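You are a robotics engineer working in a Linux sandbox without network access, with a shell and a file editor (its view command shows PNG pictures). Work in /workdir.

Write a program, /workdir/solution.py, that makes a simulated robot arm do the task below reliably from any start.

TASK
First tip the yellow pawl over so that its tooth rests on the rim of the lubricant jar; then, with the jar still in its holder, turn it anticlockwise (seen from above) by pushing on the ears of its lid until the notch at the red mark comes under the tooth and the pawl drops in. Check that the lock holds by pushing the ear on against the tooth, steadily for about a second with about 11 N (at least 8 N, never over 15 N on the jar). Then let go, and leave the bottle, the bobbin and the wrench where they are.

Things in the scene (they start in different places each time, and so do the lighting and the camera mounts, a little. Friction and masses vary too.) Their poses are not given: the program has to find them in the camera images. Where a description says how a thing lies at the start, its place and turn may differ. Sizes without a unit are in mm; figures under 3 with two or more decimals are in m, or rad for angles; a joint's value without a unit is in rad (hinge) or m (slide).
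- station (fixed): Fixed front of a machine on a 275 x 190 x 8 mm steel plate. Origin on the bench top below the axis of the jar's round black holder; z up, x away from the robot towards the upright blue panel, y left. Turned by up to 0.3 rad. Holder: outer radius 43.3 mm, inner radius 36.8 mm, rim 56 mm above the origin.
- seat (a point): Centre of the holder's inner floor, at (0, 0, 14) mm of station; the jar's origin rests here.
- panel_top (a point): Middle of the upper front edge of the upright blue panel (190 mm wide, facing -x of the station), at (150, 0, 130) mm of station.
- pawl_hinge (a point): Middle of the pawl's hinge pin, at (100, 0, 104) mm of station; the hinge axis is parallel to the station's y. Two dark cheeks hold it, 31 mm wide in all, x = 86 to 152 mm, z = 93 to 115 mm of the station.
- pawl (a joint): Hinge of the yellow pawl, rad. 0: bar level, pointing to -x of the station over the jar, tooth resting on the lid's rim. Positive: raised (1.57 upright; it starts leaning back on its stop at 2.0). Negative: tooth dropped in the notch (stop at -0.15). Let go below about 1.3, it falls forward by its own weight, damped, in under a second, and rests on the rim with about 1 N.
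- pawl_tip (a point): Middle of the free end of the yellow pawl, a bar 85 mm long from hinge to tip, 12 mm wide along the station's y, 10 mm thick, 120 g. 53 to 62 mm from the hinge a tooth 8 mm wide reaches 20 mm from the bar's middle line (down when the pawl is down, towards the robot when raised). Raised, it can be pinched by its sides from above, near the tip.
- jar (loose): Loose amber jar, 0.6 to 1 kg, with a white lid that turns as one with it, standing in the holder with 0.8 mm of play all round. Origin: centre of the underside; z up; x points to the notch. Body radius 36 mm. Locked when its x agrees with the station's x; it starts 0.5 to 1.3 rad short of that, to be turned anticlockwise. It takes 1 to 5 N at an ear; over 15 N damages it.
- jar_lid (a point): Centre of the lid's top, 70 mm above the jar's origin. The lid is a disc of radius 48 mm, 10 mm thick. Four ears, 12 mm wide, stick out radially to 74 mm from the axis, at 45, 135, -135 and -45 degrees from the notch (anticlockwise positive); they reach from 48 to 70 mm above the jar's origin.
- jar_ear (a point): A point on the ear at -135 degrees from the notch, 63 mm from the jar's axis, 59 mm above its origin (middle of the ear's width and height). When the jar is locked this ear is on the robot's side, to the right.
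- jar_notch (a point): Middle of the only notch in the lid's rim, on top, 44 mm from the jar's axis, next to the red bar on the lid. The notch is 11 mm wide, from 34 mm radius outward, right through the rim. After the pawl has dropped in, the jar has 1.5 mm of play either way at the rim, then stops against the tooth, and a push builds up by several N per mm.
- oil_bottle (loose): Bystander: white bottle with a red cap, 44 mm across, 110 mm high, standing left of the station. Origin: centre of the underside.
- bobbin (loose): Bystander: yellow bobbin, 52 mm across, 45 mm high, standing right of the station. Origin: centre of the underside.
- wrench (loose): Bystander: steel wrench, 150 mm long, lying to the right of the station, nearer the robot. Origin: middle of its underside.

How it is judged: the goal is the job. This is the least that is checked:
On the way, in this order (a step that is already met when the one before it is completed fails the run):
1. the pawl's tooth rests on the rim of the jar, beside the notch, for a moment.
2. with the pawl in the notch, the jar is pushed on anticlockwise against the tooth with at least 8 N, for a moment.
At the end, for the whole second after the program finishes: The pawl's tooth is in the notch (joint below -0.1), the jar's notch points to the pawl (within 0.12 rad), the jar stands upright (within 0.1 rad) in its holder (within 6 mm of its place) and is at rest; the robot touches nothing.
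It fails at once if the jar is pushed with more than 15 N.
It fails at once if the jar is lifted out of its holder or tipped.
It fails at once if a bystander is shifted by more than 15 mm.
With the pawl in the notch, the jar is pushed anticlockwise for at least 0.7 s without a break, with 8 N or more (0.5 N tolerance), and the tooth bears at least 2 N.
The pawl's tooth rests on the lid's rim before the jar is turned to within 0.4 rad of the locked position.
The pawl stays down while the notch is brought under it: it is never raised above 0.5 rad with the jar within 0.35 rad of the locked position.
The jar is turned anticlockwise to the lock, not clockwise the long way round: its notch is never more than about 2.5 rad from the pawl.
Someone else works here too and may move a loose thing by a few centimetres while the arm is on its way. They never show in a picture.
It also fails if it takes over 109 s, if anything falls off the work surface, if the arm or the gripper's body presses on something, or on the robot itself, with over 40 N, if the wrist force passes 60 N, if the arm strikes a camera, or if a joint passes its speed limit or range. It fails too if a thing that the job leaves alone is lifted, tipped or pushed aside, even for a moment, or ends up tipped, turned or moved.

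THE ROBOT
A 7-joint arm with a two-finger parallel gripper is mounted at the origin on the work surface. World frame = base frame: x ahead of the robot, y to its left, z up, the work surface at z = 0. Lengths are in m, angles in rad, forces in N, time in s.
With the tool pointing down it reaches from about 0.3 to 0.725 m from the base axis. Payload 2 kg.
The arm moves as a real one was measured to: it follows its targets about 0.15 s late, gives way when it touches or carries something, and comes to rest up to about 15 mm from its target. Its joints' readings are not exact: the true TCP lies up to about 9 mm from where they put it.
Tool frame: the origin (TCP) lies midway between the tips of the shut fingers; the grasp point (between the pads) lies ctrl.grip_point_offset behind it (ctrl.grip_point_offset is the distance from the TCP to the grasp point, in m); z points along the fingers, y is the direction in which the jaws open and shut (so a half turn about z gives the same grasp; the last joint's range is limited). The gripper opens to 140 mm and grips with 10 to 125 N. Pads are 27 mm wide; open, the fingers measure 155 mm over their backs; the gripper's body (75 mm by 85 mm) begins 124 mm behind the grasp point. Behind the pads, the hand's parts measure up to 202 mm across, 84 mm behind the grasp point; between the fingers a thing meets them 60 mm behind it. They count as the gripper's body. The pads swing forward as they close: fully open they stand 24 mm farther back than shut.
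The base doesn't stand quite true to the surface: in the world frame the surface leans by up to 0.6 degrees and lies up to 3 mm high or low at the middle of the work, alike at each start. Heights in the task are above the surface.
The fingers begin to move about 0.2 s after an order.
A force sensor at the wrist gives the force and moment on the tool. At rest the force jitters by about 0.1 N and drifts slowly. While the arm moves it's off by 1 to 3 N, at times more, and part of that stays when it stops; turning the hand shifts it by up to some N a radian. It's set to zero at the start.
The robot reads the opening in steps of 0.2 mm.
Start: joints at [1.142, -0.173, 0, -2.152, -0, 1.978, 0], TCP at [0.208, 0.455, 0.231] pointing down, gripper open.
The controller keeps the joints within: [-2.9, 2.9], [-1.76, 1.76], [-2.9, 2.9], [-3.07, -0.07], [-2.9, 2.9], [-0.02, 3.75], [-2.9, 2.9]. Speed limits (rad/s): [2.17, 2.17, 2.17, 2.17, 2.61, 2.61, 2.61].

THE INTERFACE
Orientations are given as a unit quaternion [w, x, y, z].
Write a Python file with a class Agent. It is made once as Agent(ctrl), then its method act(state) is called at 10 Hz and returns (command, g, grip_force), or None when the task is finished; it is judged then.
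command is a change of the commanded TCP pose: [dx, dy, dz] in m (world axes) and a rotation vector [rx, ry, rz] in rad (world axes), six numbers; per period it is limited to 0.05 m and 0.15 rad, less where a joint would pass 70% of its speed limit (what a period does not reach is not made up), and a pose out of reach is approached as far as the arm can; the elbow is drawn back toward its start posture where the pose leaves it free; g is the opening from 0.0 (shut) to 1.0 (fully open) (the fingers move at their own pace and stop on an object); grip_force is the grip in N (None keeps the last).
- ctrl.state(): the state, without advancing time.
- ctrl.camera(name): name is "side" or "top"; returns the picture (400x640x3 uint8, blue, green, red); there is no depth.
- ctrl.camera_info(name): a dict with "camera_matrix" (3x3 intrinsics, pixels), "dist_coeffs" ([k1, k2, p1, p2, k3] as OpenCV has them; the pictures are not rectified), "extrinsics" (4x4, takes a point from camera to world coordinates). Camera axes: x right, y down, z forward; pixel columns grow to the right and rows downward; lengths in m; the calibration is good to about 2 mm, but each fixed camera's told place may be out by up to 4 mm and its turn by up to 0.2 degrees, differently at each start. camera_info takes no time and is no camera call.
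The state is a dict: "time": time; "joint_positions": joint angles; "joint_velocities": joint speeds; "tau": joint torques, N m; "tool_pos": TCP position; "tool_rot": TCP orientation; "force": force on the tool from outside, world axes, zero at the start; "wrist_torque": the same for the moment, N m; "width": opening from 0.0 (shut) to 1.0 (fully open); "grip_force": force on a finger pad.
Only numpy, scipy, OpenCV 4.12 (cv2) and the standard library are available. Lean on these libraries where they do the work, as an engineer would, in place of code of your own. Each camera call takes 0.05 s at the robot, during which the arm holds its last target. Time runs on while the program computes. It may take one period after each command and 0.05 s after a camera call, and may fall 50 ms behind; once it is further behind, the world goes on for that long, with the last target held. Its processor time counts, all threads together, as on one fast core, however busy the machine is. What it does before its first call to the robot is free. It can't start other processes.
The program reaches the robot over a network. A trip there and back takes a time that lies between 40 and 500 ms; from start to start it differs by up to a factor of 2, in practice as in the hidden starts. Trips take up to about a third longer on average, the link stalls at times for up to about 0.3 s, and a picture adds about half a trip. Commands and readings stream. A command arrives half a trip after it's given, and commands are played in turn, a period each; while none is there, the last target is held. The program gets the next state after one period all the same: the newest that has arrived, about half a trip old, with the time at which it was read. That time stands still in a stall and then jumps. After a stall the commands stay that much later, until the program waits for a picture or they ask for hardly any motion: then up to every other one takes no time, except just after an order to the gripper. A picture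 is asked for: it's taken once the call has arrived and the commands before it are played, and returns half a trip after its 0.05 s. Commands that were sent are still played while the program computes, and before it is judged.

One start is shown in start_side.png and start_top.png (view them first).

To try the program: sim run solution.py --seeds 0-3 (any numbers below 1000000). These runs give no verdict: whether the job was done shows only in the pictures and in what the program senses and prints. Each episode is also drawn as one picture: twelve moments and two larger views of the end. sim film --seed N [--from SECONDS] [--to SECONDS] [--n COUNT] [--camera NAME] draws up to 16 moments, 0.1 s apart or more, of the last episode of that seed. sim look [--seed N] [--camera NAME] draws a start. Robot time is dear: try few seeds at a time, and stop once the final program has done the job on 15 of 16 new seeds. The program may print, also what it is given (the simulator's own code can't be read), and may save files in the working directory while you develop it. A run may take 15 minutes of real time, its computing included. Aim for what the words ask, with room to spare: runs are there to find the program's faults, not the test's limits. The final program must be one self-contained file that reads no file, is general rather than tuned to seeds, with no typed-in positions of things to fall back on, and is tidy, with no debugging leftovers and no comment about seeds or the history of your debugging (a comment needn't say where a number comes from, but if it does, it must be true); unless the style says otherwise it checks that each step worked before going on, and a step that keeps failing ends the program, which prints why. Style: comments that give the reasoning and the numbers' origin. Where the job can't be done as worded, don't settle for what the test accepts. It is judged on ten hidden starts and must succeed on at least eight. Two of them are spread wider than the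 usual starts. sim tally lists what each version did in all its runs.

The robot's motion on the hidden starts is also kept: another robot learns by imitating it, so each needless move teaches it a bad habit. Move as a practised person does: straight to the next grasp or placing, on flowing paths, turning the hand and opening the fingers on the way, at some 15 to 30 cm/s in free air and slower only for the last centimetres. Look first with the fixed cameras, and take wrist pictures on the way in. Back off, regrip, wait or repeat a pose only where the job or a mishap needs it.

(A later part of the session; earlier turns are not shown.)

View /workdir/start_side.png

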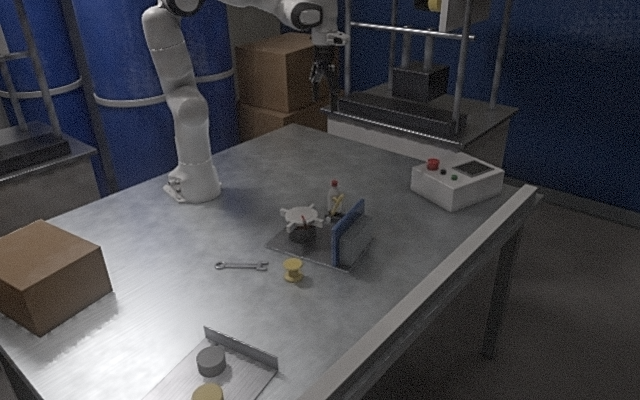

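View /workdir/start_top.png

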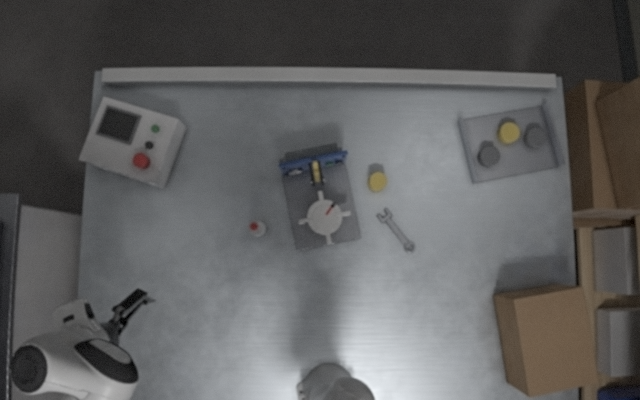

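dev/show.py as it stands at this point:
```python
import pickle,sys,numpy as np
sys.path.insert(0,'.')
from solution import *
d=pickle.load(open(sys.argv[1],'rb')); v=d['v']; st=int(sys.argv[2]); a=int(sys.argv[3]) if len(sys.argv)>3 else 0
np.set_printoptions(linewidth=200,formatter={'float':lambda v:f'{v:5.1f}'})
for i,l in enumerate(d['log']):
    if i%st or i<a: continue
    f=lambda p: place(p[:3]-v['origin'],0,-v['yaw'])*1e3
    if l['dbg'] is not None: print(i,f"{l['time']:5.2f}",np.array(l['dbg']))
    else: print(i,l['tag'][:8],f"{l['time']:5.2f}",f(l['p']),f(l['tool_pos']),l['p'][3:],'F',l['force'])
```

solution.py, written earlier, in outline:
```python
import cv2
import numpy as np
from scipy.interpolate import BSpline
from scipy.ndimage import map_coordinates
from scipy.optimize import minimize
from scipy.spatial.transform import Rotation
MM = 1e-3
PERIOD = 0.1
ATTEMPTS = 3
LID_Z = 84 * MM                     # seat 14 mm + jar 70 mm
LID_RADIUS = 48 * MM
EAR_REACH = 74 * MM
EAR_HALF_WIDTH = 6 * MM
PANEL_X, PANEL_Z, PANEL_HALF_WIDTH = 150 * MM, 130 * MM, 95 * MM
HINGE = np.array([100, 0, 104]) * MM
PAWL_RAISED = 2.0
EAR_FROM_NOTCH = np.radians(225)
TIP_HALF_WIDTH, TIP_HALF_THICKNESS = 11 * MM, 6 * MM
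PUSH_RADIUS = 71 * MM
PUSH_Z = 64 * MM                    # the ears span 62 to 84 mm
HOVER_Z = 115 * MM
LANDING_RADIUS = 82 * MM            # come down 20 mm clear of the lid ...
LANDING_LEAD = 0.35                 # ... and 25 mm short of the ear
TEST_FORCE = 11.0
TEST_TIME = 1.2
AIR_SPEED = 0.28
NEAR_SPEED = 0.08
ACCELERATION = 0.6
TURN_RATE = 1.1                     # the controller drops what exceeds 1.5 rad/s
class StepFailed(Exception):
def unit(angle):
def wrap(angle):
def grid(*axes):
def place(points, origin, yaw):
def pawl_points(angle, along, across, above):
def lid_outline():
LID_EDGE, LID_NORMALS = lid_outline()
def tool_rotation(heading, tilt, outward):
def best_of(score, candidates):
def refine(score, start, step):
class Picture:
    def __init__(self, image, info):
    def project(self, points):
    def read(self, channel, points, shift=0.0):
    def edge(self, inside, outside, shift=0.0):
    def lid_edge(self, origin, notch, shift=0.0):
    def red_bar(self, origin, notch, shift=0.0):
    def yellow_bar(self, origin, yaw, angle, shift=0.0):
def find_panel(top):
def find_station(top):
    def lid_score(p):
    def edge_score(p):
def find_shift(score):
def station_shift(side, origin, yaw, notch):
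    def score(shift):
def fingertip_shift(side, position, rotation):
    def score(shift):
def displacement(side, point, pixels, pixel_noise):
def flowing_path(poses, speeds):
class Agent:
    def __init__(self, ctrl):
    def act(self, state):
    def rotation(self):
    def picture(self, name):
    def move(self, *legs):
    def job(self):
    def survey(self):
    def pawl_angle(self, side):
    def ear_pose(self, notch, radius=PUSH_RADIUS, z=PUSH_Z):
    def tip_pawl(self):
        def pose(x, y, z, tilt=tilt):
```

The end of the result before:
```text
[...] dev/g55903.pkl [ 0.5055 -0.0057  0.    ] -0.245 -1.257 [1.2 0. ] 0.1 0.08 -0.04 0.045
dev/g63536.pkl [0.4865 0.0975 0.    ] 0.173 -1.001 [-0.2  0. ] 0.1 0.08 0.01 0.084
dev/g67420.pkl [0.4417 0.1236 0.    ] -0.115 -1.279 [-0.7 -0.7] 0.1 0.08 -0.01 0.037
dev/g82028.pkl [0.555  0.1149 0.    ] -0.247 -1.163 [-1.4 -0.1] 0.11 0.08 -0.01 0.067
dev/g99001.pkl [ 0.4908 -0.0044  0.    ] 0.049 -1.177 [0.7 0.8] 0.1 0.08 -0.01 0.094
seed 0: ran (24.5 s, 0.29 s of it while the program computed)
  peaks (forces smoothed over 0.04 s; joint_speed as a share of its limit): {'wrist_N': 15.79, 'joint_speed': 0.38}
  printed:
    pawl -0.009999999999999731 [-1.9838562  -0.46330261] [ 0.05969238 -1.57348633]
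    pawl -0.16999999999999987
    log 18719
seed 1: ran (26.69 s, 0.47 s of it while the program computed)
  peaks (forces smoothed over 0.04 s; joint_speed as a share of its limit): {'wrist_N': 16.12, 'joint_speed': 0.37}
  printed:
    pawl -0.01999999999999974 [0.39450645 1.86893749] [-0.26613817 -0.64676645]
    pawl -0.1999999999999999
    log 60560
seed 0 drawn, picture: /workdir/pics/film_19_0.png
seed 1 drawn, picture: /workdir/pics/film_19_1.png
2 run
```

```bash
cd /workdir; python3 dev/show.py dev/r18719.pkl 2 20;  python3 dev/show.py dev/r60560.pkl 2 80
```

```text
20 tip_pawl  2.66 [-53.2 185.6 225.3] [-161.7 224.1 228.2] [ -0.9   0.1] F [  0.6  -0.6  -0.2]
22 tip_pawl  2.86 [ -5.9 163.5 223.6] [-114.3 202.3 227.1] [ -1.1   0.1] F [  0.4  -1.5   0.4]
24 tip_pawl  3.06 [ 40.8 140.7 221.4] [-66.5 178.3 226.1] [ -1.3   0.1] F [  0.8  -0.7   1.6]
26 tip_pawl  3.26 [ 85.8 117.1 218.5] [-20.3 155.2 224.5] [ -1.5   0.1] F [  1.2  -0.8   0.3]
28 tip_pawl  3.45 [128.0  92.0 214.5] [ 23.8 133.9 222.4] [ -1.7   0.1] F [ -0.4  -1.2   1.4]
30 tip_pawl  3.66 [163.4  63.1 207.2] [ 71.9 110.9 219.3] [ -1.8   0.1] F [ -0.9  -1.7  -0.8]
32 tip_pawl  3.86 [175.8  29.4 191.3] [117.4  87.7 215.3] [ -1.9   0.1] F [  0.7  -1.0  -0.1]
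34 tip_pawl  4.06 [170.8   8.2 173.9] [154.7  59.7 207.8] [ -1.9   0.1] F [  0.8  -1.5   1.9]
36 tip_pawl  4.25 [152.8   3.7 168.7] [172.6  25.6 191.7] [ -1.9   0.1] F [  0.8  -3.0   0.7]
38 tip_pawl  4.46 [136.0   3.5 168.8] [169.6   1.5 173.6] [ -1.9   0.1] F [  0.3  -1.8  -0.4]
40 tip_pawl  4.65 [119.9   3.5 169.4] [159.8   0.9 161.5] [ -1.9   0.1] F [  0.5  -1.6  -1.4]
42 tip_pawl  4.86 [104.1   3.5 170.2] [143.0   4.4 164.9] [ -1.9   0.1] F [  0.9  -2.2   0.3]
44 tip_pawl  5.06 [ 88.3   3.7 170.9] [125.4   5.0 167.9] [ -1.8   0.1] F [  0.2  -2.4   3.5]
46 tip_pawl  5.26 [ 71.7   5.4 171.2] [109.0   5.2 169.3] [ -1.8   0.1] F [  0.2  -2.4   2.0]
48 tip_pawl  5.46 [ 52.9   8.6 171.1] [ 91.4   5.7 167.1] [ -1.7   0.1] F [ -0.6  -1.6  -0.1]
50 tip_pawl  5.65 [ 30.5  13.2 170.6] [ 74.5   7.8 166.5] [ -1.5   0.1] F [ -0.8  -1.3   0.4]
52 tip_pawl  5.86 [  5.0  18.9 169.3] [ 54.9  11.6 167.2] [ -1.3   0.1] F [  0.0  -2.0   0.1]
54 tip_pawl  6.06 [-19.9  24.7 166.1] [ 34.5  16.6 166.6] [ -1.1   0.1] F [  0.7  -1.1  -0.1]
56 tip_pawl  6.26 [-44.2  30.5 159.2] [ 11.6  23.7 165.4] [ -0.9   0.0] F [ -1.2  -2.1   0.4]
58 tip_pawl  6.46 [-68.1  36.3 142.0] [-12.2  30.4 162.8] [ -0.6   0.0] F [  0.0  -1.3  -0.4]
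60 tip_pawl  6.66 [-75.7  38.1 120.4] [-36.5  35.4 156.4] [ -0.6   0.0] F [  2.1  -0.8   0.1]
62 tip_pawl  6.86 [-75.8  38.2 117.4] [-64.3  37.5 142.1] [ -0.6   0.0] F [  0.7  -1.0   1.7]
64 turn_jar  7.50 [-75.6  37.5 108.2] [-80.7  37.2 116.7] [ -0.6   0.0] F [  0.6  -1.1  -0.2]
66 turn_jar  7.70 [-75.0  36.0  93.8] [-80.7  37.3 116.7] [ -0.6   0.0] F [  0.6  -0.8  -0.2]
68 turn_jar  7.90 [-73.9  33.8  80.2] [-81.8  36.9 112.7] [ -0.6   0.0] F [  0.5  -0.1   1.0]
70 turn_jar  8.10 [-71.4  30.0  68.3] [-83.0  35.3  97.6] [ -0.5   0.0] F [  0.4  -0.5   0.2]
72 turn_jar  8.30 [-67.5  25.0  64.0] [-81.2  32.7  82.9] [ -0.5   0.0] F [  0.7  -1.0  -0.1]
74  8.50 [-69.0 -63.0   0.1   0.2  -0.2  -2.0  -1.6  82.6  71.3]
76  8.70 [-65.4 -57.0  -0.8  -0.3  -0.0  -3.3  -2.0  77.3  64.7]
78  8.90 [-61.3 -51.0  -0.7  -0.3  -0.3  -3.9  -2.0  74.2  64.3]
80  9.09 [-56.3 -45.0  -0.8   0.3   0.3  -4.2  -2.0  72.4  63.6]
82  9.30 [-52.1 -39.0   1.4   1.0   0.9  -4.3  -1.8  71.8  62.6]
84  9.45 [-49.2 -33.0   2.4   3.3   5.1  -4.4  -1.5  71.5  62.1]
86  9.68 [-43.1 -27.0   1.7   3.0   4.7  -4.5  -1.2  71.4  62.1]
88  9.90 [-37.4 -21.0   2.6   4.0   4.3  -4.5  -0.9  71.4  62.1]
90 10.10 [-31.4 -15.0   2.3   2.7   4.5  -4.6  -0.6  71.4  62.1]
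92 10.29 [-25.7 -11.5   1.9   2.7   4.0  -4.6  -0.3  71.4  62.2]
94 10.50 [-19.7 -10.5   1.2   0.7   2.4  -4.7   0.0  71.5  62.3]
96 10.70 [-14.8  -9.5   0.7  -0.4   0.5  -4.8   0.3  71.5  62.5]
98 10.90 [-14.1  -8.5   1.4   0.6  -0.1  -4.9   0.5  71.6  62.5]
100 11.09 [-13.6  -7.5   1.0   0.3  -0.5  -5.0   0.7  71.7  62.5]
102 11.29 [-12.9  -6.5   1.2   0.6  -0.8  -5.1   1.0  71.7  62.5]
104 11.50 [-12.1  -5.5   1.4  -0.0  -1.7  -5.2   1.2  71.8  62.5]
106 11.70 [-11.4  -4.5   1.2  -0.1  -1.0  -5.4   1.4  71.8  62.6]
108 11.89 [-10.6  -3.5   0.9  -0.4  -1.4  -5.5   1.7  71.8  62.7]
110 12.10 [ -9.8  -2.5   1.4  -0.0  -1.4  -5.6   1.9  71.8  62.8]
112 12.30 [ -9.0  -1.5   2.0   0.3  -1.4  -5.7   2.0  71.8  63.0]
114 12.49 [ -8.2  -0.5   2.0  -0.0  -1.3  -5.9   2.2  71.8  63.2]
116 12.70 [ -7.3   0.5   1.5   0.4  -1.4  -6.0   2.3  71.7  63.4]
118 12.90 [ -6.5   1.5   1.7   0.4  -1.4  -6.1   2.3  71.7  63.6]
120 13.10 [ -5.6   2.5   1.8   0.2  -1.3  -6.2   2.4  71.6  63.9]
122 13.30 [ -4.7   3.5   1.2   0.6  -1.4  -6.3   2.3  71.3  64.3]
124 13.50 [ -2.8   4.5   1.4   0.5  -0.6  -6.2   2.1  70.2  65.6]
126 13.70 [ -2.0   5.5   1.0   0.3  -0.7  -6.0   1.8  69.9  66.0]
128 13.90 [ -1.2   6.5   1.3   0.2  -0.5  -5.8   1.5  69.8  66.2]
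130 14.10 [ -0.5   7.5   1.6  -0.2  -0.4  -5.7   1.1  69.8  66.5]
132 14.30 [  0.1   8.5   2.0  -0.6  -0.5  -5.5   0.7  69.9  66.6]
134 14.50 [  0.2   9.5   2.6  -0.5   0.1  -5.3   0.3  69.9  66.5]
136 14.69 [  0.3  10.5   3.3  -0.4   0.6  -5.1  -0.1  69.9  66.5]
138 14.90 [  0.4  11.5   4.0  -0.3   1.2  -4.9  -0.5  69.9  66.5]
140 15.10 [  0.6  12.5   4.9  -0.5   1.9  -4.8  -0.9  69.9  66.5]
142 15.29 [  0.7  13.5   5.6  -0.4   2.4  -4.6  -1.3  69.9  66.5]
144 15.50 [  0.9  14.5   6.1  -0.3   3.0  -4.4  -1.7  69.9  66.5]
146 15.70 [  1.0  15.3   7.0  -0.6   3.5  -4.2  -2.1  69.9  66.5]
148 15.89 [  1.1  16.0   7.7  -0.6   4.0  -4.1  -2.5  69.9  66.4]
150 16.10 [  1.2  16.6   8.2  -0.8   4.6  -3.9  -2.9  69.9  66.4]
152 16.29 [  1.2  17.1   8.8  -0.4   5.0  -3.7  -3.3  69.9  66.4]
154 16.49 [  1.3  17.4   9.2  -0.3   5.6  -3.6  -3.7  69.9  66.4]
156 16.70 [  1.3  17.7   9.6  -0.5   5.9  -3.4  -4.1  69.9  66.4]
158 16.90 [  1.3  18.0   9.8  -0.6   6.3  -3.2  -4.4  69.9  66.4]
160 17.10 [  1.3  18.2   9.9  -0.6   6.7  -3.0  -4.8  69.9  66.3]
162 17.30 [  1.3  18.4  10.0  -0.5   7.0  -2.9  -5.2  70.0  66.3]
164 17.50 [  1.4  18.6  10.1  -0.4   7.3  -2.7  -5.6  70.0  66.3]
166 17.70 [  1.4  18.8  10.3  -0.5   7.5  -2.5  -5.9  70.0  66.3]
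168 17.90 [  1.4  18.9  10.5  -0.5   7.9  -2.4  -6.3  70.0  66.3]
170 18.10 [  1.4  19.0  10.4  -0.7   8.2  -2.2  -6.6  70.0  66.3]
172 18.29 [  1.4  19.1  10.6  -0.8   8.5  -2.1  -7.0  70.0  66.3]
174 18.50 [  1.4  19.2  10.6  -0.7   8.9  -1.9  -7.4  70.0  66.2]
176 18.70 [  1.4  19.2  10.7  -0.8   9.2  -1.7  -7.7  70.0  66.2]
178 18.90 [  1.4  19.2  10.8  -0.8   9.4  -1.6  -8.1  70.0  66.2]
180 19.10 [  1.4  19.3  10.8  -0.9   9.8  -1.4  -8.4  70.0  66.2]
182 19.30 [  1.4  19.3  11.0  -0.8  10.0  -1.3  -8.8  70.0  66.2]
184 19.50 [  1.4  19.3  11.1  -0.8  10.3  -1.1  -9.1  70.1  66.2]
186 19.70 [  1.4  19.3  11.1  -1.1  10.5  -1.0  -9.5  70.1  66.2]
188 turn_jar 20.25 [-48.4 -50.1  56.3] [-57.1 -42.3  66.1] [  0.5   0.0] F [ -4.3   9.9  11.3]
190 turn_jar 20.45 [-53.5 -44.7  58.6] [-57.1 -42.3  66.1] [  0.4   0.0] F [ -4.4   9.2  11.2]
192 turn_jar 20.65 [-58.9 -39.6  61.6] [-57.4 -41.9  65.8] [  0.4   0.0] F [ -1.5   5.1   6.0]
194 turn_jar 20.85 [-64.7 -35.3  66.9] [-59.1 -41.8  63.2] [  0.3   0.0] F [  0.5   0.7   1.3]
196 turn_jar 21.04 [-69.8 -32.7  75.8] [-62.1 -40.1  61.1] [  0.3   0.0] F [ -0.3  -0.6  -0.2]
198 turn_jar 21.24 [-73.6 -31.8  88.8] [-63.4 -34.9  61.8] [  0.3   0.0] F [  1.0  -0.2  -0.1]
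200 turn_jar 21.45 [-76.5 -32.0 106.3] [-63.5 -31.3  69.6] [  0.3   0.0] F [ -0.0  -0.2  -0.3]
202 turn_jar 21.65 [-78.5 -32.7 129.0] [-64.2 -29.7  82.7] [  0.3   0.0] F [  0.1   0.8  -0.1]
204 turn_jar 21.85 [-79.2 -33.0 140.0] [-67.3 -30.0  99.8] [  0.3   0.0] F [  1.6  -0.4   0.8]
206 turn_jar 22.05 [-79.2 -33.0 140.0] [-70.7 -30.7 121.4] [  0.3   0.0] F [  0.1  -0.3   0.4]
208 turn_jar 22.24 [-79.2 -33.0 140.0] [-72.9 -31.1 137.6] [  0.3   0.0] F [ -0.2  -0.1   1.4]
210 turn_jar 22.45 [-79.2 -33.0 140.0] [-74.5 -31.4 138.4] [  0.3   0.0] F [  0.5   0.1   0.2]
212 turn_jar 22.65 [-79.2 -33.0 140.0] [-74.6 -31.4 138.3] [  0.3   0.0] F [  0.5  -0.2   0.0]
80  9.02 [-59.0 -41.4   2.8   6.6   7.6  -4.8  -1.3  71.2  63.4]
82  9.22 [-53.4 -35.4   3.4   6.3   8.7  -4.8  -1.2  71.6  63.4]
84  9.41 [-47.6 -29.4   3.9   6.8   7.6  -5.0  -1.1  72.0  63.4]
86  9.61 [-41.9 -23.4   2.8   4.2   6.2  -5.2  -1.0  72.8  63.5]
88  9.82 [-36.1 -17.4   0.7   0.8   1.3  -5.6  -1.0  73.5  64.0]
90 10.02 [-31.1 -11.4   1.6   1.1   0.3  -6.0  -1.1  73.3  64.7]
92 10.21 [-26.0 -10.4   1.0   2.6   1.6  -6.4  -1.2  73.5  64.7]
94 10.41 [-20.9  -9.4   1.4   3.8   2.1  -6.8  -1.3  73.6  64.6]
96 10.61 [-19.5  -8.4   2.0   4.0   2.5  -7.2  -1.4  73.6  64.5]
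98 10.82 [-18.8  -7.4   2.4   4.0   2.6  -7.6  -1.4  73.7  64.5]
100 11.01 [-17.5  -6.4   2.4   4.8   3.1  -8.1  -1.5  73.7  64.5]
102 11.21 [-16.5  -5.4   2.5   5.4   3.7  -8.5  -1.6  73.6  64.4]
104 11.42 [-15.7  -4.4   2.5   5.4   3.3  -8.9  -1.7  73.6  64.4]
106 11.62 [-14.9  -3.4   3.2   6.6   4.0  -9.3  -1.7  73.6  64.4]
108 11.81 [-14.1  -2.4   3.3   7.0   4.3  -9.8  -1.8  73.6  64.4]
110 12.02 [-13.3  -1.4  -0.0   3.1   0.7 -10.2  -1.8  73.5  64.4]
112 12.22 [-12.4  -0.4   1.4   1.8   2.2  -9.9  -1.9  68.0  64.1]
114 12.42 [-10.4   0.6   1.1   2.2   1.4  -9.3  -1.9  67.6  64.0]
116 12.61 [ -9.4   1.6   1.5   1.6   1.5  -8.8  -1.9  67.7  64.0]
118 12.81 [ -8.3   2.6   1.5   1.7   1.2  -8.3  -1.9  67.7  64.0]
120 13.02 [ -6.9   3.6   1.0   1.9   1.3  -7.7  -1.9  67.7  64.0]
122 13.22 [ -5.7   4.6   0.9   1.4   1.4  -7.2  -1.9  67.7  64.0]
124 13.41 [ -4.5   5.6   0.9   1.3   1.0  -6.7  -1.9  67.7  64.0]
126 13.62 [ -3.2   6.6   1.0   0.9   0.8  -6.1  -1.9  67.6  64.0]
128 13.81 [ -2.1   7.6   0.6   0.5   0.5  -5.6  -1.9  67.6  64.0]
130 14.02 [ -0.8   8.6   0.8   0.3   0.3  -5.1  -1.9  67.6  64.0]
132 14.22 [  0.4   9.6   0.7  -0.1   0.6  -4.5  -1.9  67.6  64.0]
134 14.41 [  1.7  10.6   0.8  -0.3   0.3  -4.0  -1.9  67.7  64.1]
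136 14.61 [  2.9  11.6   0.6  -0.7   0.3  -3.5  -1.9  67.6  64.0]
138 14.81 [  4.0  12.6   0.5  -0.8   0.1  -2.9  -1.9  67.7  64.0]
140 15.02 [  5.1  13.6   0.5  -0.6   0.4  -2.4  -1.9  67.8  64.1]
142 15.21 [  5.6  14.6   1.5  -0.6   1.0  -1.9  -1.9  67.8  64.0]
144 15.41 [  5.8  15.6   2.0  -1.5   0.9  -1.4  -2.0  67.9  64.0]
146 15.61 [  6.0  16.6   2.9  -1.9   1.1  -0.9  -2.0  67.9  64.0]
148 15.81 [  6.1  17.6   3.7  -2.4   1.3  -0.4  -2.0  68.0  64.0]
150 16.02 [  6.3  18.6   4.7  -2.5   1.8   0.1  -1.9  68.0  64.0]
152 16.21 [  6.6  19.6   5.4  -2.7   2.0   0.5  -1.9  68.1  64.0]
154 16.41 [  6.7  20.5   6.2  -3.1   2.5   1.0  -1.9  68.1  63.9]
156 16.62 [  6.9  21.4   7.0  -3.8   2.8   1.5  -1.9  68.1  63.9]
158 16.82 [  7.0  22.1   7.9  -3.8   3.3   1.9  -1.9  68.1  63.9]
160 17.02 [  7.1  22.6   8.3  -4.0   3.5   2.4  -1.9  68.1  63.9]
162 17.22 [  7.1  23.1   8.7  -4.4   3.4   2.8  -1.9  68.1  63.9]
164 17.41 [  7.1  23.6   8.9  -4.7   3.4   3.3  -1.9  68.1  63.9]
166 17.62 [  7.1  24.0   9.1  -5.1   3.5   3.8  -1.9  68.1  63.9]
168 17.81 [  7.1  24.3   9.2  -5.4   3.6   4.2  -1.9  68.2  63.9]
170 18.02 [  7.2  24.7   9.5  -5.7   3.5   4.7  -1.8  68.2  63.9]
172 18.21 [  7.2  25.0   9.6  -5.9   3.5   5.1  -1.8  68.2  63.9]
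174 18.42 [  7.2  25.2   9.7  -6.1   3.6   5.6  -1.8  68.2  63.9]
176 18.62 [  7.2  25.5   9.7  -6.5   3.6   6.0  -1.8  68.2  63.9]
178 18.82 [  7.2  25.7   9.8  -6.6   3.5   6.5  -1.8  68.2  63.9]
180 19.02 [  7.2  26.0   9.8  -6.8   3.5   6.9  -1.8  68.2  63.9]
182 19.22 [  7.2  26.2   9.8  -6.9   3.5   7.3  -1.8  68.2  63.9]
184 19.41 [  7.2  26.5   9.8  -7.3   3.5   7.8  -1.8  68.3  63.9]
186 19.62 [  7.2  26.7  10.0  -7.5   3.4   8.2  -1.7  68.3  63.9]
188 19.82 [  7.2  26.9  10.1  -7.7   3.3   8.7  -1.7  68.3  63.9]
190 20.01 [  7.2  27.0  10.2  -8.0   3.3   9.1  -1.7  68.3  63.9]
192 20.22 [  7.2  27.2  10.4  -8.3   3.2   9.5  -1.7  68.3  63.9]
194 20.42 [  7.3  27.3  10.3  -8.7   3.0  10.0  -1.7  68.3  63.9]
196 20.62 [  7.3  27.4  10.4  -8.6   3.1  10.4  -1.7  68.3  63.9]
198 20.81 [  7.3  27.6  10.4  -8.8   3.2  10.8  -1.7  68.3  63.9]
200 21.02 [  7.3  27.7  10.5  -9.0   3.3  11.3  -1.6  68.3  63.9]
202 21.21 [  7.3  27.8  10.5  -9.3   3.3  11.7  -1.6  68.3  63.9]
204 21.41 [  7.3  27.8  10.6  -9.6   3.3  12.1  -1.6  68.4  63.9]
206 21.62 [  7.3  27.9  10.8  -9.8   3.5  12.5  -1.6  68.4  63.9]
208 21.81 [  7.3  27.9  10.8 -10.0   3.7  12.9  -1.6  68.4  63.9]
210 22.01 [  7.4  27.9  11.0 -10.2   3.8  13.3  -1.6  68.5  63.9]
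212 turn_jar 22.43 [-51.0 -64.9  62.7] [-52.1 -45.9  63.9] [  1.0   0.0] F [ -6.1  14.3   4.0]
214 turn_jar 22.63 [-54.3 -57.7  63.1] [-52.2 -45.8  63.9] [  1.0   0.0] F [ -5.9  13.0   4.2]
216 turn_jar 22.83 [-58.0 -50.5  63.8] [-52.2 -45.3  63.8] [  0.9   0.0] F [ -4.6   9.2   5.0]
218 turn_jar 23.03 [-62.2 -43.4  65.7] [-52.3 -44.5  63.7] [  0.9   0.0] F [ -3.0   5.3   5.7]
220 turn_jar 23.23 [-67.1 -37.0  70.6] [-53.6 -43.0  63.4] [  0.9   0.0] F [  0.7   0.9   2.1]
222 turn_jar 23.43 [-71.7 -33.2  80.8] [-59.8 -39.4  61.4] [  0.8   0.0] F [  0.2   0.4  -0.4]
224 turn_jar 23.63 [-75.0 -32.0  95.9] [-61.7 -33.9  66.5] [  0.8   0.0] F [ -0.5  -0.1  -0.3]
226 turn_jar 23.84 [-77.5 -32.3 116.2] [-62.7 -31.7  78.4] [  0.8   0.0] F [ -0.1  -0.3  -0.1]
228 turn_jar 24.04 [-79.1 -32.9 137.1] [-65.7 -30.8  94.8] [  0.8   0.0] F [  0.5   0.6  -0.3]
230 turn_jar 24.23 [-79.2 -33.0 140.0] [-69.0 -29.9 114.5] [  0.8   0.0] F [ -0.5   0.3  -0.0]
232 turn_jar 24.43 [-79.2 -33.0 140.0] [-70.7 -29.2 135.5] [  0.8   0.0] F [ -0.2  -0.4   1.1]
234 turn_jar 24.63 [-79.2 -33.0 140.0] [-72.7 -28.7 138.4] [  0.8   0.0] F [  0.1   0.2  -0.3]
236 turn_jar 24.84 [-79.2 -33.0 140.0] [-73.0 -28.6 138.4] [  0.8   0.0] F [  0.0   0.2   0.2]
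238 job 25.04 [-79.2 -33.0 140.0] [-73.0 -28.6 138.4] [  0.8   0.0] F [  0.1   0.1   0.2]
```

```bash
cd /workdir; python3 dev/show.py dev/r60560.pkl 1 60 | head -36; python3 dev/show.py dev/r18719.pkl 1 78 | head -20; python3 - <<'E'
import pickle,sys
sys.path.insert(0,'.')
from solution import *
rows=[]
for f in('r18719','r60560'):
    d=pickle.load(open(f'dev/{f}.pkl','rb'));v=d['v'];row=[]
    print(v)
    for n,im,i,st in d['pics'][2:]:
        pic=Picture(im,d['info'][n]); c=pic.project(v['origin']+[-.02,0,.1])[0].astype(int)-40
        z=cv2.resize(im[c[1]:c[1]+80,c[0]:c[0]+80],None,fx=8,fy=8,interpolation=cv2.INTER_CUBIC)
        row.append(z)
    rows.append(np.hstack(row))
    for l in d['log'][76:200:6]:
        R=Rotation.from_quat(np.roll(l['tool_rot'],-1)); F=R.inv().apply(l['force']);T=R.inv().apply(l['wrist_torque']); print(F.round(1),T.round(2),round(l['width'],4),round(l['grip_force'],1), R.apply([0,0,1]).round(3))
cv2.imwrite('dev/z.png',np.vstack(rows))
E
```

View /workdir/dev/z.png

```text
60 turn_jar  7.01 [-64.9  51.4  87.5] [-71.3  57.0 115.1] [ -0.3   0.0] F [ -0.4   0.1   0.7]
61 turn_jar  7.12 [-64.2  50.3  80.7] [-72.6  57.0 109.4] [ -0.2   0.0] F [ -1.3   1.3   1.1]
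62 turn_jar  7.22 [-63.3  48.7  74.3] [-73.2  56.8 101.7] [ -0.2   0.0] F [ -0.5   0.4  -0.4]
63 turn_jar  7.31 [-62.2  46.4  68.5] [-72.8  56.2  94.3] [ -0.2   0.0] F [ -1.2  -0.2   0.2]
64 turn_jar  7.42 [-60.5  42.9  64.6] [-71.8  54.7  86.2] [ -0.2   0.0] F [ -0.7   0.1  -0.3]
65 turn_jar  7.51 [-59.4  40.6  64.0] [-70.8  53.1  80.3] [ -0.2   0.0] F [ -0.6  -0.4   0.5]
66  7.62 [-88.6 -83.4  -0.2   0.7  -0.8  -1.1  -0.8  85.0  74.1]
67  7.72 [-87.3 -80.4   0.1  -0.0   0.3  -2.0  -1.2  82.3  69.1]
68  7.82 [-85.5 -77.4  -0.1   0.8   0.6  -2.7  -1.3  79.8  65.4]
69  7.92 [-83.6 -74.4  -0.6   0.7   0.1  -3.3  -1.3  78.0  64.1]
70  8.01 [-81.7 -71.4   0.4   0.6   0.3  -3.7  -1.3  76.6  64.1]
71  8.12 [-79.2 -68.4   0.3   0.0   0.2  -4.1  -1.4  75.4  64.1]
72  8.22 [-76.8 -65.4   0.6   0.0  -1.1  -4.3  -1.4  74.3  64.1]
73  8.31 [-74.6 -62.4   0.4   0.7   0.1  -4.5  -1.4  73.4  64.1]
74  8.42 [-72.0 -59.4   0.1  -0.0   0.5  -4.7  -1.4  72.5  64.1]
75  8.52 [-69.5 -56.4   0.2   0.5  -0.2  -4.7  -1.4  71.8  64.1]
76  8.62 [-66.9 -53.4   0.6  -0.1  -0.7  -4.7  -1.4  71.2  64.1]
77  8.71 [-64.6 -50.4   0.7   0.8   0.2  -4.7  -1.4  70.9  64.0]
78  8.82 [-62.7 -47.4   1.3   2.5   3.1  -4.7  -1.4  71.0  63.7]
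79  8.92 [-61.0 -44.4   3.1   5.5   5.7  -4.7  -1.3  71.1  63.5]
80  9.02 [-59.0 -41.4   2.8   6.6   7.6  -4.8  -1.3  71.2  63.4]
81  9.11 [-56.7 -38.4   2.8   6.4   7.6  -4.8  -1.2  71.4  63.4]
82  9.22 [-53.4 -35.4   3.4   6.3   8.7  -4.8  -1.2  71.6  63.4]
83  9.31 [-50.6 -32.4   3.6   6.4   8.0  -4.9  -1.1  71.8  63.4]
84  9.41 [-47.6 -29.4   3.9   6.8   7.6  -5.0  -1.1  72.0  63.4]
85  9.52 [-44.5 -26.4   3.3   5.7   7.8  -5.1  -1.0  72.4  63.4]
86  9.61 [-41.9 -23.4   2.8   4.2   6.2  -5.2  -1.0  72.8  63.5]
87  9.72 [-38.8 -20.4   1.6   2.4   3.1  -5.4  -1.0  73.2  63.7]
88  9.82 [-36.1 -17.4   0.7   0.8   1.3  -5.6  -1.0  73.5  64.0]
89  9.92 [-33.6 -14.4   1.2   0.6  -0.2  -5.8  -1.0  73.5  64.5]
90 10.02 [-31.1 -11.4   1.6   1.1   0.3  -6.0  -1.1  73.3  64.7]
91 10.11 [-28.8 -10.9   1.4   2.1   1.6  -6.2  -1.1  73.4  64.7]
92 10.21 [-26.0 -10.4   1.0   2.6   1.6  -6.4  -1.2  73.5  64.7]
93 10.31 [-23.3  -9.9   0.7   2.8   1.8  -6.6  -1.2  73.5  64.6]
94 10.41 [-20.9  -9.4   1.4   3.8   2.1  -6.8  -1.3  73.6  64.6]
95 10.51 [-19.8  -8.9   1.5   3.5   2.5  -7.0  -1.3  73.6  64.5]
78  8.90 [-61.3 -51.0  -0.7  -0.3  -0.3  -3.9  -2.0  74.2  64.3]
79  9.00 [-58.8 -48.0  -0.8  -0.1   0.6  -4.1  -2.0  73.1  64.1]
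80  9.09 [-56.3 -45.0  -0.8   0.3   0.3  -4.2  -2.0  72.4  63.6]
81  9.20 [-53.5 -42.0   0.5   0.7   1.0  -4.2  -1.9  71.9  62.9]
82  9.30 [-52.1 -39.0   1.4   1.0   0.9  -4.3  -1.8  71.8  62.6]
83  9.39 [-50.5 -36.0   1.6   2.1   2.3  -4.4  -1.6  71.6  62.3]
84  9.45 [-49.2 -33.0   2.4   3.3   5.1  -4.4  -1.5  71.5  62.1]
85  9.60 [-45.7 -30.0   1.7   2.5   5.5  -4.4  -1.3  71.5  62.0]
86  9.68 [-43.1 -27.0   1.7   3.0   4.7  -4.5  -1.2  71.4  62.1]
87  9.80 [-40.0 -24.0   2.4   3.4   5.0  -4.5  -1.0  71.4  62.1]
88  9.90 [-37.4 -21.0   2.6   4.0   4.3  -4.5  -0.9  71.4  62.1]
89 10.00 [-34.5 -18.0   2.9   3.4   3.7  -4.6  -0.7  71.4  62.1]
90 10.10 [-31.4 -15.0   2.3   2.7   4.5  -4.6  -0.6  71.4  62.1]
91 10.20 [-28.4 -12.0   2.7   3.7   3.5  -4.6  -0.4  71.3  62.2]
92 10.29 [-25.7 -11.5   1.9   2.7   4.0  -4.6  -0.3  71.4  62.2]
93 10.40 [-22.6 -11.0   2.2   1.3   3.0  -4.7  -0.1  71.5  62.2]
94 10.50 [-19.7 -10.5   1.2   0.7   2.4  -4.7   0.0  71.5  62.3]
95 10.60 [-16.9 -10.0   0.8   0.0   0.7  -4.8   0.1  71.5  62.4]
96 10.70 [-14.8  -9.5   0.7  -0.4   0.5  -4.8   0.3  71.5  62.5]
97 10.80 [-14.2  -9.0   1.0   0.6  -0.2  -4.9   0.4  71.6  62.5]
{'origin': array([ 0.57082379, -0.03474725, -0.00205437]), 'seen_origin': array([ 0.57336292, -0.0298866 ,  0.        ]), 'yaw': np.float64(-0.2837609863281246), 'notch': np.float64(-1.0058218107442625), 'shift': array([-1.9838562 , -0.46330261])}
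[0.9 0.9 0. ] [ 0.02 -0.08  0.02] -0.0 0.0 [-0.02  -0.006 -1.   ]
[-0.5 -1.1 -0.9] [ 0.56 -0.4   0.  ] -0.0 0.8 [-0.022 -0.005 -1.   ]
[-3.7 -2.1 -4.2] [ 0.69 -1.13  0.01] -0.0 2.4 [-0.025 -0.004 -1.   ]
[-0.5 -0.7 -2.4] [ 0.43 -0.26 -0.01] -0.0 1.3 [-0.025 -0.003 -1.   ]
[ 0.  -0.5  0.5] [ 0.32 -0.06  0.01] -0.0 0.5 [-0.022 -0.003 -1.   ]
[ 0.4 -0.6  1. ] [ 0.34  0.07 -0.  ] -0.0 0.5 [-0.021 -0.002 -1.   ]
[ 0.  -1.4  1.5] [ 0.41 -0.04 -0.  ] -0.0 0.6 [-0.019 -0.002 -1.   ]
[-0.1 -1.1  1.4] [ 0.44 -0.13  0.01] -0.0 0.7 [-0.018 -0.002 -1.   ]
[-0.3 -0.9  0.6] [ 0.25 -0.14 -0.  ] -0.0 0.3 [-0.013 -0.002 -1.   ]
[ 0.3 -1.   0.4] [ 0.3   0.04 -0.01] -0.0 0.4 [-0.011 -0.002 -1.   ]
[ 0.5 -2.7 -0.6] [ 0.93  0.1  -0.04] -0.0 1.4 [-0.01  -0.002 -1.   ]
[ 0.5 -5.  -2.3] [ 1.68  0.12 -0.06] -0.0 2.6 [-0.01  -0.002 -1.   ]
[ 0.5 -7.1 -4. ] [ 2.41  0.11 -0.07] -0.0 3.7 [-0.01  -0.002 -1.   ]
[ 0.2 -8.7 -5.5] [ 2.88  0.03 -0.09] -0.0 4.4 [-0.01   0.001 -1.   ]
[ 0.5 -9.4 -6.7] [ 3.12  0.07 -0.11] -0.0 4.8 [-0.01   0.003 -1.   ]
[ 0.3 -9.8 -7.4] [ 3.25  0.1  -0.1 ] -0.0 5.0 [-0.01   0.004 -1.   ]
[  0.6 -10.1  -8.4] [ 3.35  0.15 -0.09] -0.0 5.2 [-0.01   0.005 -1.   ]
[  0.7 -10.3  -9.3] [ 3.44  0.19 -0.11] -0.0 5.3 [-0.01   0.005 -1.   ]
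[  0.7 -10.6 -10.2] [ 3.53  0.2  -0.1 ] -0.0 5.5 [-0.01   0.006 -1.   ]
[  0.4 -10.3 -11.1] [ 3.41  0.1  -0.11] -0.0 5.3 [-0.01   0.006 -1.   ]
[-0.5  0.4  0.2] [-0.03 -0.05  0.01] -0.0 0.0 [-0.02   0.008 -1.   ]
{'origin': array([ 0.53435602,  0.06723269, -0.00492598]), 'seen_origin': array([0.5304242 , 0.06926785, 0.        ]), 'yaw': np.float64(0.2635943603515634), 'notch': np.float64(-0.7039981782458973), 'shift': array([0.39450645, 1.86893749])}
[-0.1 -0.9  0.6] [ 0.04 -0.06  0.  ] -0.0 0.0 [-0.017 -0.001 -1.   ]
[-6.4 -4.2 -8.7] [ 1.24 -2.11  0.02] -0.0 4.2 [-0.019 -0.    -1.   ]
[-0.9 -1.1 -1.4] [ 0.47 -0.44  0.02] -0.0 0.8 [-0.018  0.    -1.   ]
[-3.7 -2.2 -2.2] [ 0.81 -1.17  0.01] -0.0 1.8 [-0.014  0.    -1.   ]
[-4.6 -3.3 -3.1] [ 1.04 -1.52  0.02] -0.0 2.4 [-0.013 -0.    -1.   ]
[-6.2 -4.3 -4. ] [ 1.28 -2.    0.02] -0.0 3.2 [-0.012 -0.    -1.   ]
[-1.5 -2.  -2.3] [ 0.65 -0.72  0.02] -0.0 1.4 [-0.01  -0.001 -1.   ]
[-1.5 -2.  -1.3] [ 0.55 -0.56 -0.  ] -0.0 1.0 [-0.009 -0.001 -1.   ]
[-1.2 -1.3 -1.1] [ 0.45 -0.38  0.01] -0.0 0.8 [-0.008 -0.002 -1.   ]
[-0.2 -1.1 -0.5] [ 0.39 -0.16  0.  ] -0.0 0.7 [-0.006 -0.002 -1.   ]
[ 0.8 -1.  -0.4] [0.31 0.07 0.  ] -0.0 0.5 [-0.005 -0.002 -1.   ]
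[ 0.5 -1.9 -1.1] [ 0.59  0.18 -0.01] -0.0 1.0 [-0.004 -0.002 -1.   ]
[ 2.  -4.3 -1.4] [ 1.35  0.61 -0.05] -0.0 2.0 [-0.004 -0.002 -1.   ]
[ 2.5 -6.8 -2.6] [ 2.1   0.88 -0.08] -0.0 3.1 [-0.004 -0.002 -1.   ]
[ 3.2 -9.1 -3.6] [ 2.79  1.05 -0.07] -0.0 4.2 [-0.004 -0.    -1.   ]
[  4.2 -10.   -3.6] [ 3.07  1.3  -0.09] -0.0 4.5 [-0.005  0.002 -1.   ]
[  4.9 -10.5  -3.5] [ 3.24  1.55 -0.1 ] -0.0 4.7 [-0.006  0.004 -1.   ]
[  5.6 -10.8  -3.5] [ 3.37  1.8  -0.11] -0.0 4.8 [-0.006  0.006 -1.   ]
[  6.3 -10.9  -3.5] [ 3.5   2.02 -0.1 ] -0.0 4.9 [-0.006  0.008 -1.   ]
[  7.  -11.4  -3.3] [ 3.62  2.26 -0.12] -0.0 5.0 [-0.006  0.01  -1.   ]
[  7.5 -11.7  -3.1] [ 3.73  2.49 -0.12] -0.0 5.1 [-0.006  0.012 -1.   ]
Exception ignored on flushing sys.stdout:
BrokenPipeError: [Errno 32] Broken pipe
```

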